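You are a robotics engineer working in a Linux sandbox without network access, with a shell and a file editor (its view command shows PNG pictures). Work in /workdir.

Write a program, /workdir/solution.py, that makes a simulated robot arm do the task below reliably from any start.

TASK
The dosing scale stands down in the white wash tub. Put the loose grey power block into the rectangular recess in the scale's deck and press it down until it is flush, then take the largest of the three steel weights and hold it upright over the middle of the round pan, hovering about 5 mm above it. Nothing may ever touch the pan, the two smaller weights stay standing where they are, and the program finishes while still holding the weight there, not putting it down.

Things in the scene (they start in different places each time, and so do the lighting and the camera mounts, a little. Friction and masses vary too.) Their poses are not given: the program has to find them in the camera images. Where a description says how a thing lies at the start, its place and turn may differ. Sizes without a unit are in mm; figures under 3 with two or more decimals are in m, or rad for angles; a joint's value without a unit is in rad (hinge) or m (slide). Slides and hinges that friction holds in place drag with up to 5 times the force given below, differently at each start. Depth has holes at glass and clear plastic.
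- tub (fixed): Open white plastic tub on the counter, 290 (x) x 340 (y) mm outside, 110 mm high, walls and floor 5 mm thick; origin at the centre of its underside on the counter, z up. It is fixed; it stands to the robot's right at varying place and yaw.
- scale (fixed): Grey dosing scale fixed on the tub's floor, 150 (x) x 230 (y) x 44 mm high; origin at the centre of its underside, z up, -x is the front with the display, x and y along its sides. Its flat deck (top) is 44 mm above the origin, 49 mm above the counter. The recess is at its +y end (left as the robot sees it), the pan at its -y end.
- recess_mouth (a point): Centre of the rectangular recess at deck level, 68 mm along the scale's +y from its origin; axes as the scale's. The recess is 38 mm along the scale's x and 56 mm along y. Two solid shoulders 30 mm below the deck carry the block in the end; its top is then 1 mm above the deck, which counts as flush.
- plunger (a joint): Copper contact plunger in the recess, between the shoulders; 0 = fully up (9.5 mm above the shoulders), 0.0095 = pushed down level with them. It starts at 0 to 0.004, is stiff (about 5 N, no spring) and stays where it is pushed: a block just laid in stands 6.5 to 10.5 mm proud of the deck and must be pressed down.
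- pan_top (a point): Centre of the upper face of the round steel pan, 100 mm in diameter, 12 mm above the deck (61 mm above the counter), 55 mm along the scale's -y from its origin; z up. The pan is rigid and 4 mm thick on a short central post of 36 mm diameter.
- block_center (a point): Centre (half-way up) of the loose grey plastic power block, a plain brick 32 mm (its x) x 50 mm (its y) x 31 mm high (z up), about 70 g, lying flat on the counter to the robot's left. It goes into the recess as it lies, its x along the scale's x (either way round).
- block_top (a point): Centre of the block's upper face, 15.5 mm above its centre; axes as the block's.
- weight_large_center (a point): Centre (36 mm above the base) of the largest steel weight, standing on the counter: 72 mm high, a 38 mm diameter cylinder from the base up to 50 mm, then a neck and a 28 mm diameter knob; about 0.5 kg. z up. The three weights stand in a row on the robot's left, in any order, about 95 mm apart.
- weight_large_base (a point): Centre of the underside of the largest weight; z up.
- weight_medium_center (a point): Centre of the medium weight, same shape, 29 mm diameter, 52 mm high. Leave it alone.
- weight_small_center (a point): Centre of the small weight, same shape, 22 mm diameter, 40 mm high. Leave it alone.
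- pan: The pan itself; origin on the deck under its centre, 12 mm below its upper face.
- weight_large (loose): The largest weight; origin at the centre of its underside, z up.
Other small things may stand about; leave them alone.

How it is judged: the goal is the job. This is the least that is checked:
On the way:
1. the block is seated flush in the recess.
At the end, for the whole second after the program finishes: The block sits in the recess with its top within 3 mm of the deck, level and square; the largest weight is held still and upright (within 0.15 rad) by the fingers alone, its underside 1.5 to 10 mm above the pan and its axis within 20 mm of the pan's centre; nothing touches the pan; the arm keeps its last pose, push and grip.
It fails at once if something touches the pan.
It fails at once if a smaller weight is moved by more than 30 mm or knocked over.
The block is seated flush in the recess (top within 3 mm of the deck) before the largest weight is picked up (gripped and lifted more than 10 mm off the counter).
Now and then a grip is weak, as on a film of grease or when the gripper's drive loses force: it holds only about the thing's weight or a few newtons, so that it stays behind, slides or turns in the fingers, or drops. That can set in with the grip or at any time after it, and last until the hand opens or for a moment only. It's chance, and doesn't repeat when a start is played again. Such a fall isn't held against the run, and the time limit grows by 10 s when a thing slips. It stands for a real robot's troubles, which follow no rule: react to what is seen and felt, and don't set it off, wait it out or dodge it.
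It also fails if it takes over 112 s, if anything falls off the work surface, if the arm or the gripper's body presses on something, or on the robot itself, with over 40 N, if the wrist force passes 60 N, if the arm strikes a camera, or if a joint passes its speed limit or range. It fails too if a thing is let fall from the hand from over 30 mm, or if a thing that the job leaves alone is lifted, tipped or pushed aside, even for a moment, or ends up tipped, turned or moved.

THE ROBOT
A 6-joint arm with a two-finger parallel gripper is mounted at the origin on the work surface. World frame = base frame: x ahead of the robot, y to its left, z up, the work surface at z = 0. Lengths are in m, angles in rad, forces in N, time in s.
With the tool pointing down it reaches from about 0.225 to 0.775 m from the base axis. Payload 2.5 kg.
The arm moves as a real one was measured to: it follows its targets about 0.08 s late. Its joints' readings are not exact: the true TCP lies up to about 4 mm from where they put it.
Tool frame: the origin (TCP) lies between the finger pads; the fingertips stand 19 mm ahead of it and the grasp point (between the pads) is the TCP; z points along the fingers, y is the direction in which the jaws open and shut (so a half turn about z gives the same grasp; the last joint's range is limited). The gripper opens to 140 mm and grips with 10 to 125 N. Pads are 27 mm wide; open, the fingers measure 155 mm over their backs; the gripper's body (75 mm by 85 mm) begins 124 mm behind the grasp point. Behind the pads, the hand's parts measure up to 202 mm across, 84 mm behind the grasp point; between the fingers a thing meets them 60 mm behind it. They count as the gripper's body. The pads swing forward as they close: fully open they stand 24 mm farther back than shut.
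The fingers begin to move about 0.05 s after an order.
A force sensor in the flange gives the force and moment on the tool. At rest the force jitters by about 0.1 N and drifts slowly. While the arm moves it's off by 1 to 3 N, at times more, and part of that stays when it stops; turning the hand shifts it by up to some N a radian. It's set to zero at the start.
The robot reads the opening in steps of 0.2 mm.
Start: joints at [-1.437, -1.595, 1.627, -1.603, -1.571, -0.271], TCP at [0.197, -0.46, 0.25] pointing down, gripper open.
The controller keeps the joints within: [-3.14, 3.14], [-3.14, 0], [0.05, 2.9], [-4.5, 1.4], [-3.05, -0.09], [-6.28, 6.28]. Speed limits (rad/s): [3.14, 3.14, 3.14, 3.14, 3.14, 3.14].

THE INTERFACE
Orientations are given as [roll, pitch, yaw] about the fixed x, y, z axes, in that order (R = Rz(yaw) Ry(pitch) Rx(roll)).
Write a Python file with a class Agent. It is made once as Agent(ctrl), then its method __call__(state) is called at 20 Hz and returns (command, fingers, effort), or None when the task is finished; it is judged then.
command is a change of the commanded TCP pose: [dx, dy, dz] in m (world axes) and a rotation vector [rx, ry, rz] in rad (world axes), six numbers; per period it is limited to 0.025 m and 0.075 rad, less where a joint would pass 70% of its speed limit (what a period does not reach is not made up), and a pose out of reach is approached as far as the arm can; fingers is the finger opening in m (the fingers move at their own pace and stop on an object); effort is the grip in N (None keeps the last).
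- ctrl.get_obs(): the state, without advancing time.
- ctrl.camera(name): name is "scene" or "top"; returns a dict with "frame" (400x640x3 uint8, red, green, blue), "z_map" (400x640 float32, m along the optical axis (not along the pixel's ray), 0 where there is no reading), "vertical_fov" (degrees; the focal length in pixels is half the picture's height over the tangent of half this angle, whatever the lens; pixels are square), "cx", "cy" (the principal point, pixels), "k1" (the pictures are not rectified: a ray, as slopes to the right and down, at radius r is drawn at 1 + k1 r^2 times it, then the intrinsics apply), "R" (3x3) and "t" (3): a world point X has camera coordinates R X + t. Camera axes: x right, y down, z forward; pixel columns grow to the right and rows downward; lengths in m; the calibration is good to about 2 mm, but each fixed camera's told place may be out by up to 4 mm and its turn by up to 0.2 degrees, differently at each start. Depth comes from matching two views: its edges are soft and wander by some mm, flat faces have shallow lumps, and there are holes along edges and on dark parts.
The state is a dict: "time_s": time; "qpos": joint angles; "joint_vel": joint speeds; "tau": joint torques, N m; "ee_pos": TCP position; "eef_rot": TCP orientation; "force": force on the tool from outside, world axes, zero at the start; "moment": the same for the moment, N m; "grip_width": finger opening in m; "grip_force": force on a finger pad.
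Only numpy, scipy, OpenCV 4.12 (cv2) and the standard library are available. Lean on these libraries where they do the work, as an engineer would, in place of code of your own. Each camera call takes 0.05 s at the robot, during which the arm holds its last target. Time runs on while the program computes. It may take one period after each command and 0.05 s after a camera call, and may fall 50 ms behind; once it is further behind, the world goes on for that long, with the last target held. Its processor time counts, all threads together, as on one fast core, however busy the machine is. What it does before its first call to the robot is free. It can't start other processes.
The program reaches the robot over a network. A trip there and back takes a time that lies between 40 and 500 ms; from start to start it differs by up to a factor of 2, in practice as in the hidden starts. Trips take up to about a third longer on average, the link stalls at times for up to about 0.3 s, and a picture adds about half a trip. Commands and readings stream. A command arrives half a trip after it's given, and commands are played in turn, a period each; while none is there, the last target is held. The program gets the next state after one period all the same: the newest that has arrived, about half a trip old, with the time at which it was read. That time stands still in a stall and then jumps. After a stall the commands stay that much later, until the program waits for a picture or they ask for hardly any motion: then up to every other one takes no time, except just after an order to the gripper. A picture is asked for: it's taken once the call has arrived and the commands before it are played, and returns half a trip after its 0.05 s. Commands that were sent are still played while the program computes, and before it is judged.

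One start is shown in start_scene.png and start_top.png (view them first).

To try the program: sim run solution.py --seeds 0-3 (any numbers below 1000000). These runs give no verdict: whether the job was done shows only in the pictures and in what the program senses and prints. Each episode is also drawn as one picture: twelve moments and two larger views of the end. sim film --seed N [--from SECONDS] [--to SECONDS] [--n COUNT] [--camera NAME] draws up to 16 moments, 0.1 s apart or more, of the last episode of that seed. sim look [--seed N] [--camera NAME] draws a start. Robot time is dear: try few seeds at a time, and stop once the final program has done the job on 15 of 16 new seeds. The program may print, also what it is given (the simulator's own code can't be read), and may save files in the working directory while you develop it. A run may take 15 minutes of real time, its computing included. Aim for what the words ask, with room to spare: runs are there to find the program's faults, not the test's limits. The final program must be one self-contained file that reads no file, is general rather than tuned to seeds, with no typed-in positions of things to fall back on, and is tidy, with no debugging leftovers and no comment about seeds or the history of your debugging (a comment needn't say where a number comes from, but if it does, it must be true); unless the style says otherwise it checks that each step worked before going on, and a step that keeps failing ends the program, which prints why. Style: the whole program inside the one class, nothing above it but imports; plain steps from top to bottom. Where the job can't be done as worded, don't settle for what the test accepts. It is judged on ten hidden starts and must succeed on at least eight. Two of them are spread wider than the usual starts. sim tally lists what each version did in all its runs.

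View /workdir/start_scene.png

View /workdir/start_top.png

```bash
cd /workdir; ls -la; sim --help; sim run --help; sim film --help; sim look --help; python3 -c "import numpy, scipy, cv2; print(numpy.__version__, scipy.__version__, cv2.__version__)"; python3 -c "import matplotlib"; nproc
```

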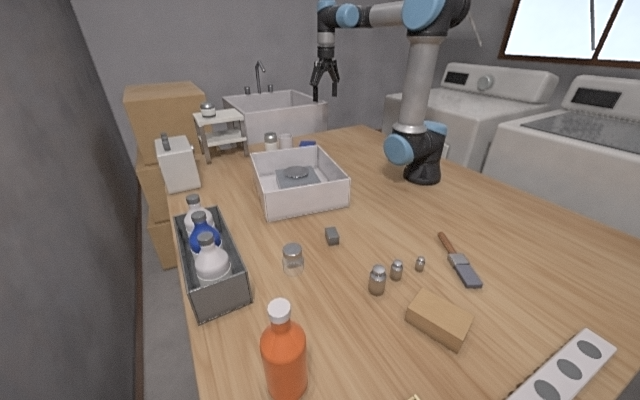

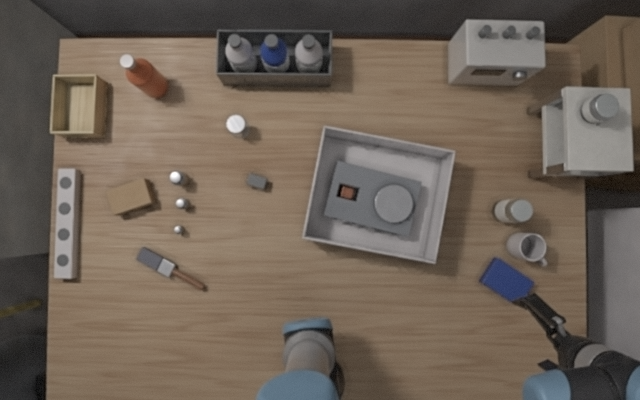

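```text
total 656
drwxr-xr-x  3 agent agent   4096 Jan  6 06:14 .
drwxr-xr-x 23 root  root    4096 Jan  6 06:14 ..
drwxr-xr-x  2 agent agent   4096 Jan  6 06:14 pics
-rw-r--r--  1 agent agent 336721 Jan  1  1970 start_scene.png
-rw-r--r--  1 agent agent 317490 Jan  1  1970 start_top.png
usage: sim [-h] {run,look,film,tally} ...

positional arguments:
  {run,look,film,tally}

options:
  -h, --help            show this help message and exit
usage: sim run [-h] [--seeds SEEDS] [--film] program

positional arguments:
  program

options:
  -h, --help     show this help message and exit
  --seeds SEEDS
  --film
usage: sim film [-h] [--seed SEED] [--from START] [--to STOP] [--n N]
                [--camera CAMERA]

options:
  -h, --help       show this help message and exit
  --seed SEED
  --from START
  --to STOP
  --n N
  --camera CAMERA
usage: sim look [-h] [--seed SEED] [--camera CAMERA]

options:
  -h, --help       show this help message and exit
  --seed SEED
  --camera CAMERA
2.3.5 1.16.1 4.12.0
4
Traceback (most recent call last):
  File "<string>", line 1, in <module>
    import matplotlib
ModuleNotFoundError: No module named 'matplotlib'
```

```bash
cd /workdir; mkdir -p data; cat > grab.py <<'E'
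import numpy as np, pickle, os, time
class Agent:
    def __init__(s, ctrl):
        s.c=ctrl
    def __call__(s, st):
        d={'st':st,'top':[],'scene':[]}
        for i in range(4):
            for n in ('top','scene'):
                d[n].append(s.c.camera(n))
                print(n, s.c.get_obs()['time_s'])
        k=len(os.listdir('data'))
        pickle.dump(d,open(f'data/{int(time.time()*1000)}.pkl','wb'))
        print(st)
        for n in ('top','scene'):
            print({k:v for k,v in d[n][0].items() if k not in('frame','z_map')})
        return None
E
sim run grab.py --seeds 0-5; ls -la data pics
```

```text
seed 0: ran (5.6 s)
  peaks (forces smoothed over 0.04 s; joint_speed as a share of its limit): {'wrist_N': 0.03, 'joint_speed': 0.0}
  printed:
    top 0.3583
    scene 0.8833
    top 1.4583
    scene 1.9583
    top 2.5333
    scene 3.0083
    top 3.6083
    scene 4.1083
    {'time_s': 0.0, 'qpos': array([-1.4373  , -1.5945  ,  1.6272  , -1.6035  , -1.5708  , -0.271308]), 'joint_vel': array([ 0.00070538, -0.00084522, -0.00247443, -0.00069846, -0.00187677,
           -0.00036157]), 'tau': array([ 4.08315754e-02, -2.25805334e+01, -2.37051201e+01, -2.69996508e+00,
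            2.31445184e-03,  2.12068612e-02]), 'ee_pos': array([ 0.19692338, -0.4595972 ,  0.25019886]), 'eef_rot': array([ 3.14158813e+00, -2.55445470e-06, -1.16599200e+00]), 'force': array([0., 0., 0.]), 'moment': array([-4.76335004e-05, -6.70218568e-04,  4.05422182e-04]), 'grip_force': 0.0, 'grip_width': 0.14007}
    {'vertical_fov': 48.726316438114175, 'cx': 312.83590185081147, 'cy': 196.85789075443736, 'k1': -0.04732233798552976, 'R': array([[-0.00593463, -0.99997983,  0.00226297],
           [-0.99797518,  0.00577939, -0.0633415 ],
           [ 0.06332715, -0.0026343 , -0.99798935]]), 't': array([0.01910359, 0.51487442, 1.18878551])}
    {'vertical_fov': 71.19907518804465, 'cx': 317.55298056498407, 'cy': 197.15695021010657, 'k1': 0.0025267132981029957, 'R': array([[-0.87948344,  0.47587701,  0.00706759],
           [ 0.25111565,  0.47660721, -0.84248828],
           [-0.40428926, -0.73917971, -0.53866831]]), 't': array([ 0.42357227, -0.09319454,  1.17340206])}
seed 1: ran (5.67 s)
  peaks (forces smoothed over 0.04 s; joint_speed as a share of its limit): {'wrist_N': 0.03, 'joint_speed': 0.0}
  printed:
    top 0.3667
    scene 0.8167
    top 1.4667
    scene 1.9833
    top 2.5417
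    scene 3.0667
    top 3.6083
    scene 4.2167
    {'time_s': 0.0, 'qpos': array([-1.4373  , -1.5945  ,  1.6272  , -1.6035  , -1.5708  , -0.271296]), 'joint_vel': array([-0.00080751,  0.00022126, -0.00215176,  0.00012102,  0.00233314,
            0.00154735]), 'tau': array([  0.05233143, -22.6500729 , -23.67887344,  -2.69208964,
             0.06091513,   0.04937835]), 'ee_pos': array([ 0.19692338, -0.4595972 ,  0.25019886]), 'eef_rot': array([ 3.14158813e+00, -2.55450898e-06, -1.16600400e+00]), 'force': array([0., 0., 0.]), 'moment': array([0.00776821, 0.00517851, 0.00292715]), 'grip_force': 0.0, 'grip_width': 0.14007}
    {'vertical_fov': 48.726316438114175, 'cx': 312.83590185081147, 'cy': 196.85789075443736, 'k1': -0.04732233798552976, 'R': array([[-2.02227248e-02, -9.99795060e-01, -9.37938264e-04],
           [-9.97128425e-01,  2.02372472e-02, -7.29750441e-02],
           [ 7.29790698e-02, -5.40509327e-04, -9.97333326e-01]]), 't': array([0.03880229, 0.51243219, 1.20740094])}
    {'vertical_fov': 71.19907518804465, 'cx': 317.55298056498407, 'cy': 197.15695021010657, 'k1': 0.0025267132981029957, 'R': array([[-0.86809468,  0.49636392,  0.00587184],
           [ 0.2564428 ,  0.45856019, -0.85085818],
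           [-0.42502789, -0.73711967, -0.52536262]]), 't': array([ 0.41257578, -0.10183429,  1.14811276])}
seed 2: ran (5.36 s)
  peaks (forces smoothed over 0.04 s; joint_speed as a share of its limit): {'wrist_N': 0.03, 'joint_speed': 0.0}
  printed:
    top 0.35
    scene 0.8417
    top 1.3417
    scene 1.8833
    top 2.325
    scene 2.875
    top 3.3833
    scene 3.8833
    {'time_s': 0.0, 'qpos': array([-1.4373  , -1.5945  ,  1.6272  , -1.6035  , -1.5708  , -0.271296]), 'joint_vel': array([-0.00108033, -0.00114467,  0.00110769,  0.00100142,  0.00127307,
           -0.00197025]), 'tau': array([ 4.10220824e-02, -2.26968181e+01, -2.37071925e+01, -2.70102226e+00,
            7.12635373e-03, -3.82050169e-02]), 'ee_pos': array([ 0.19692338, -0.4595972 ,  0.25019886]), 'eef_rot': array([ 3.14158813e+00, -2.55450898e-06, -1.16600400e+00]), 'force': array([0., 0., 0.]), 'moment': array([-0.00011925,  0.00112855,  0.00085103]), 'grip_force': 0.0, 'grip_width': 0.14007}
    {'vertical_fov': 48.726316438114175, 'cx': 312.83590185081147, 'cy': 196.85789075443736, 'k1': -0.04732233798552976, 'R': array([[ 0.01492706, -0.99955501,  0.02582565],
           [-0.99758689, -0.01663924, -0.06740579],
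           [ 0.06780552, -0.02475716, -0.99739134]]), 't': array([0.00835475, 0.51694188, 1.21322302])}
    {'vertical_fov': 71.19907518804465, 'cx': 317.55298056498407, 'cy': 197.15695021010657, 'k1': 0.0025267132981029957, 'R': array([[-0.87336016,  0.48649746, -0.023712  ],
           [ 0.27190174,  0.44657009, -0.85243451],
           [-0.40411815, -0.75092967, -0.52229603]]), 't': array([ 0.44256762, -0.10237114,  1.17766217])}
seed 3: ran (4.48 s)
  peaks (forces smoothed over 0.04 s; joint_speed as a share of its limit): {'wrist_N': 0.03, 'joint_speed': 0.0}
  printed:
    top 0.275
    scene 0.65
    top 1.0667
    scene 1.4333
    top 1.8417
    scene 2.25
    top 2.675
    scene 3.05
    {'time_s': 0.0, 'qpos': array([-1.4373  , -1.5945  ,  1.6272  , -1.6035  , -1.570788, -0.271296]), 'joint_vel': array([-1.44062406e-03,  9.28698320e-04, -4.41195237e-05,  1.43691996e-03,
           -4.84762028e-04, -1.45648534e-03]), 'tau': array([-3.36266109e-03, -2.27753548e+01, -2.37191396e+01, -2.64152728e+00,
            3.21508671e-02, -7.61024165e-03]), 'ee_pos': array([ 0.19692724, -0.45959668,  0.25019886]), 'eef_rot': array([-3.14158562e+00, -5.77027209e-06, -1.16600400e+00]), 'force': array([0., 0., 0.]), 'moment': array([-0.00611548,  0.00095785,  0.00466199]), 'grip_force': 0.0, 'grip_width': 0.14007}
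    {'vertical_fov': 48.726316438114175, 'cx': 312.83590185081147, 'cy': 196.85789075443736, 'k1': -0.04732233798552976, 'R': array([[ 0.02334762, -0.99967594, -0.01014373],
           [-0.99897648, -0.02293568, -0.03898658],
           [ 0.03874129,  0.01104359, -0.99918825]]), 't': array([0.03226897, 0.49537949, 1.22737535])}
    {'vertical_fov': 71.19907518804465, 'cx': 317.55298056498407, 'cy': 197.15695021010657, 'k1': 0.0025267132981029957, 'R': array([[-0.87300784,  0.48766241, -0.00653384],
           [ 0.26361296,  0.46056086, -0.84758003],
           [-0.41032368, -0.74166641, -0.53062737]]), 't': array([ 0.43868579, -0.09895159,  1.16927806])}
seed 4: ran (5.82 s)
  peaks (forces smoothed over 0.04 s; joint_speed as a share of its limit): {'wrist_N': 0.03, 'joint_speed': 0.0}
  printed:
    top 0.4
    scene 0.95
    top 1.5083
    scene 2.125
    top 2.6333
    scene 3.2083
    top 3.7667
    scene 4.35
    {'time_s': 0.0, 'qpos': array([-1.4373  , -1.5945  ,  1.6272  , -1.6035  , -1.5708  , -0.271296]), 'joint_vel': array([-0.00062774,  0.00035366, -0.00090582, -0.00076448, -0.00106233,
            0.00015884]), 'tau': array([  0.03177376, -22.73796408, -23.71937708,  -2.67999238,
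            -0.04029947,  -0.02902484]), 'ee_pos': array([ 0.19692338, -0.4595972 ,  0.25019886]), 'eef_rot': array([ 3.14158813e+00, -2.55450898e-06, -1.16600400e+00]), 'force': array([0., 0., 0.]), 'moment': array([ 0.00108484, -0.00202901,  0.00949477]), 'grip_force': 0.0, 'grip_width': 0.14007}
    {'vertical_fov': 48.726316438114175, 'cx': 312.83590185081147, 'cy': 196.85789075443736, 'k1': -0.04732233798552976, 'R': array([[ 0.01338126, -0.99980323, -0.01464411],
           [-0.99695845, -0.01221578, -0.07697163],
           [ 0.07677759,  0.01562954, -0.99692573]]), 't': array([0.02882839, 0.5190816 , 1.20921607])}
    {'vertical_fov': 71.19907518804465, 'cx': 317.55298056498407, 'cy': 197.15695021010657, 'k1': 0.0025267132981029957, 'R': array([[-0.86121492,  0.50818766, -0.00735888],
           [ 0.26762148,  0.44112819, -0.85661232],
           [-0.4320736 , -0.73969671, -0.51590812]]), 't': array([ 0.39932691, -0.09657562,  1.19626975])}
seed 5: ran (5.59 s)
  peaks (forces smoothed over 0.04 s; joint_speed as a share of its limit): {'wrist_N': 0.03, 'joint_speed': 0.0}
  printed:
    top 0.4917
    scene 1.0083
    top 1.5
    scene 1.9833
    top 2.55
    scene 3.0833
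    top 3.5667
    scene 4.1417
    {'time_s': 0.0, 'qpos': array([-1.4373  , -1.5945  ,  1.6272  , -1.6035  , -1.5708  , -0.271308]), 'joint_vel': array([ 0.00020585,  0.00214452, -0.00135014, -0.00174059,  0.0006217 ,
           -0.00039597]), 'tau': array([  0.03701924, -22.83515786, -23.77249316,  -2.65555018,
            -0.05453257,   0.02468363]), 'ee_pos': array([ 0.19692338, -0.4595972 ,  0.25019886]), 'eef_rot': array([ 3.14158813e+00, -2.55445470e-06, -1.16599200e+00]), 'force': array([0., 0., 0.]), 'moment': array([-0.00913768, -0.00321382, -0.00077957]), 'grip_force': 0.0, 'grip_width': 0.14007}
    {'vertical_fov': 48.726316438114175, 'cx': 312.83590185081147, 'cy': 196.85789075443736, 'k1': -0.04732233798552976, 'R': array([[-0.01486641, -0.99973775,  0.01741908],
           [-0.99821264,  0.01383073, -0.05813972],
           [ 0.05788356, -0.01825228, -0.99815647]]), 't': array([0.02651503, 0.50288111, 1.20640912])}
    {'vertical_fov': 71.19907518804465, 'cx': 317.55298056498407, 'cy': 197.15695021010657, 'k1': 0.0025267132981029957, 'R': array([[-0.89100802,  0.45349189,  0.02120866],
           [ 0.22066415,  0.47343518, -0.85274056],
           [-0.39675186, -0.75511869, -0.52190395]]), 't': array([ 0.45289604, -0.06494097,  1.15395649])}
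6 run
data:
total 84032
drwxr-xr-x 2 agent agent     4096 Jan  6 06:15 .
drwxr-xr-x 4 agent agent     4096 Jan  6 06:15 ..
-rw-r--r-- 1 agent agent 14339298 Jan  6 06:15 1799216124154.pkl
-rw-r--r-- 1 agent agent 14339298 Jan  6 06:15 1799216124289.pkl
-rw-r--r-- 1 agent agent 14339298 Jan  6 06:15 1799216125527.pkl
-rw-r--r-- 1 agent agent 14339298 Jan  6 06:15 1799216125698.pkl
-rw-r--r-- 1 agent agent 14339298 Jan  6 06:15 1799216142739.pkl
-rw-r--r-- 1 agent agent 14339298 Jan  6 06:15 1799216145806.pkl

pics:
total 8
drwxr-xr-x 2 agent agent 4096 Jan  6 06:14 .
drwxr-xr-x 4 agent agent 4096 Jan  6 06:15 ..
```

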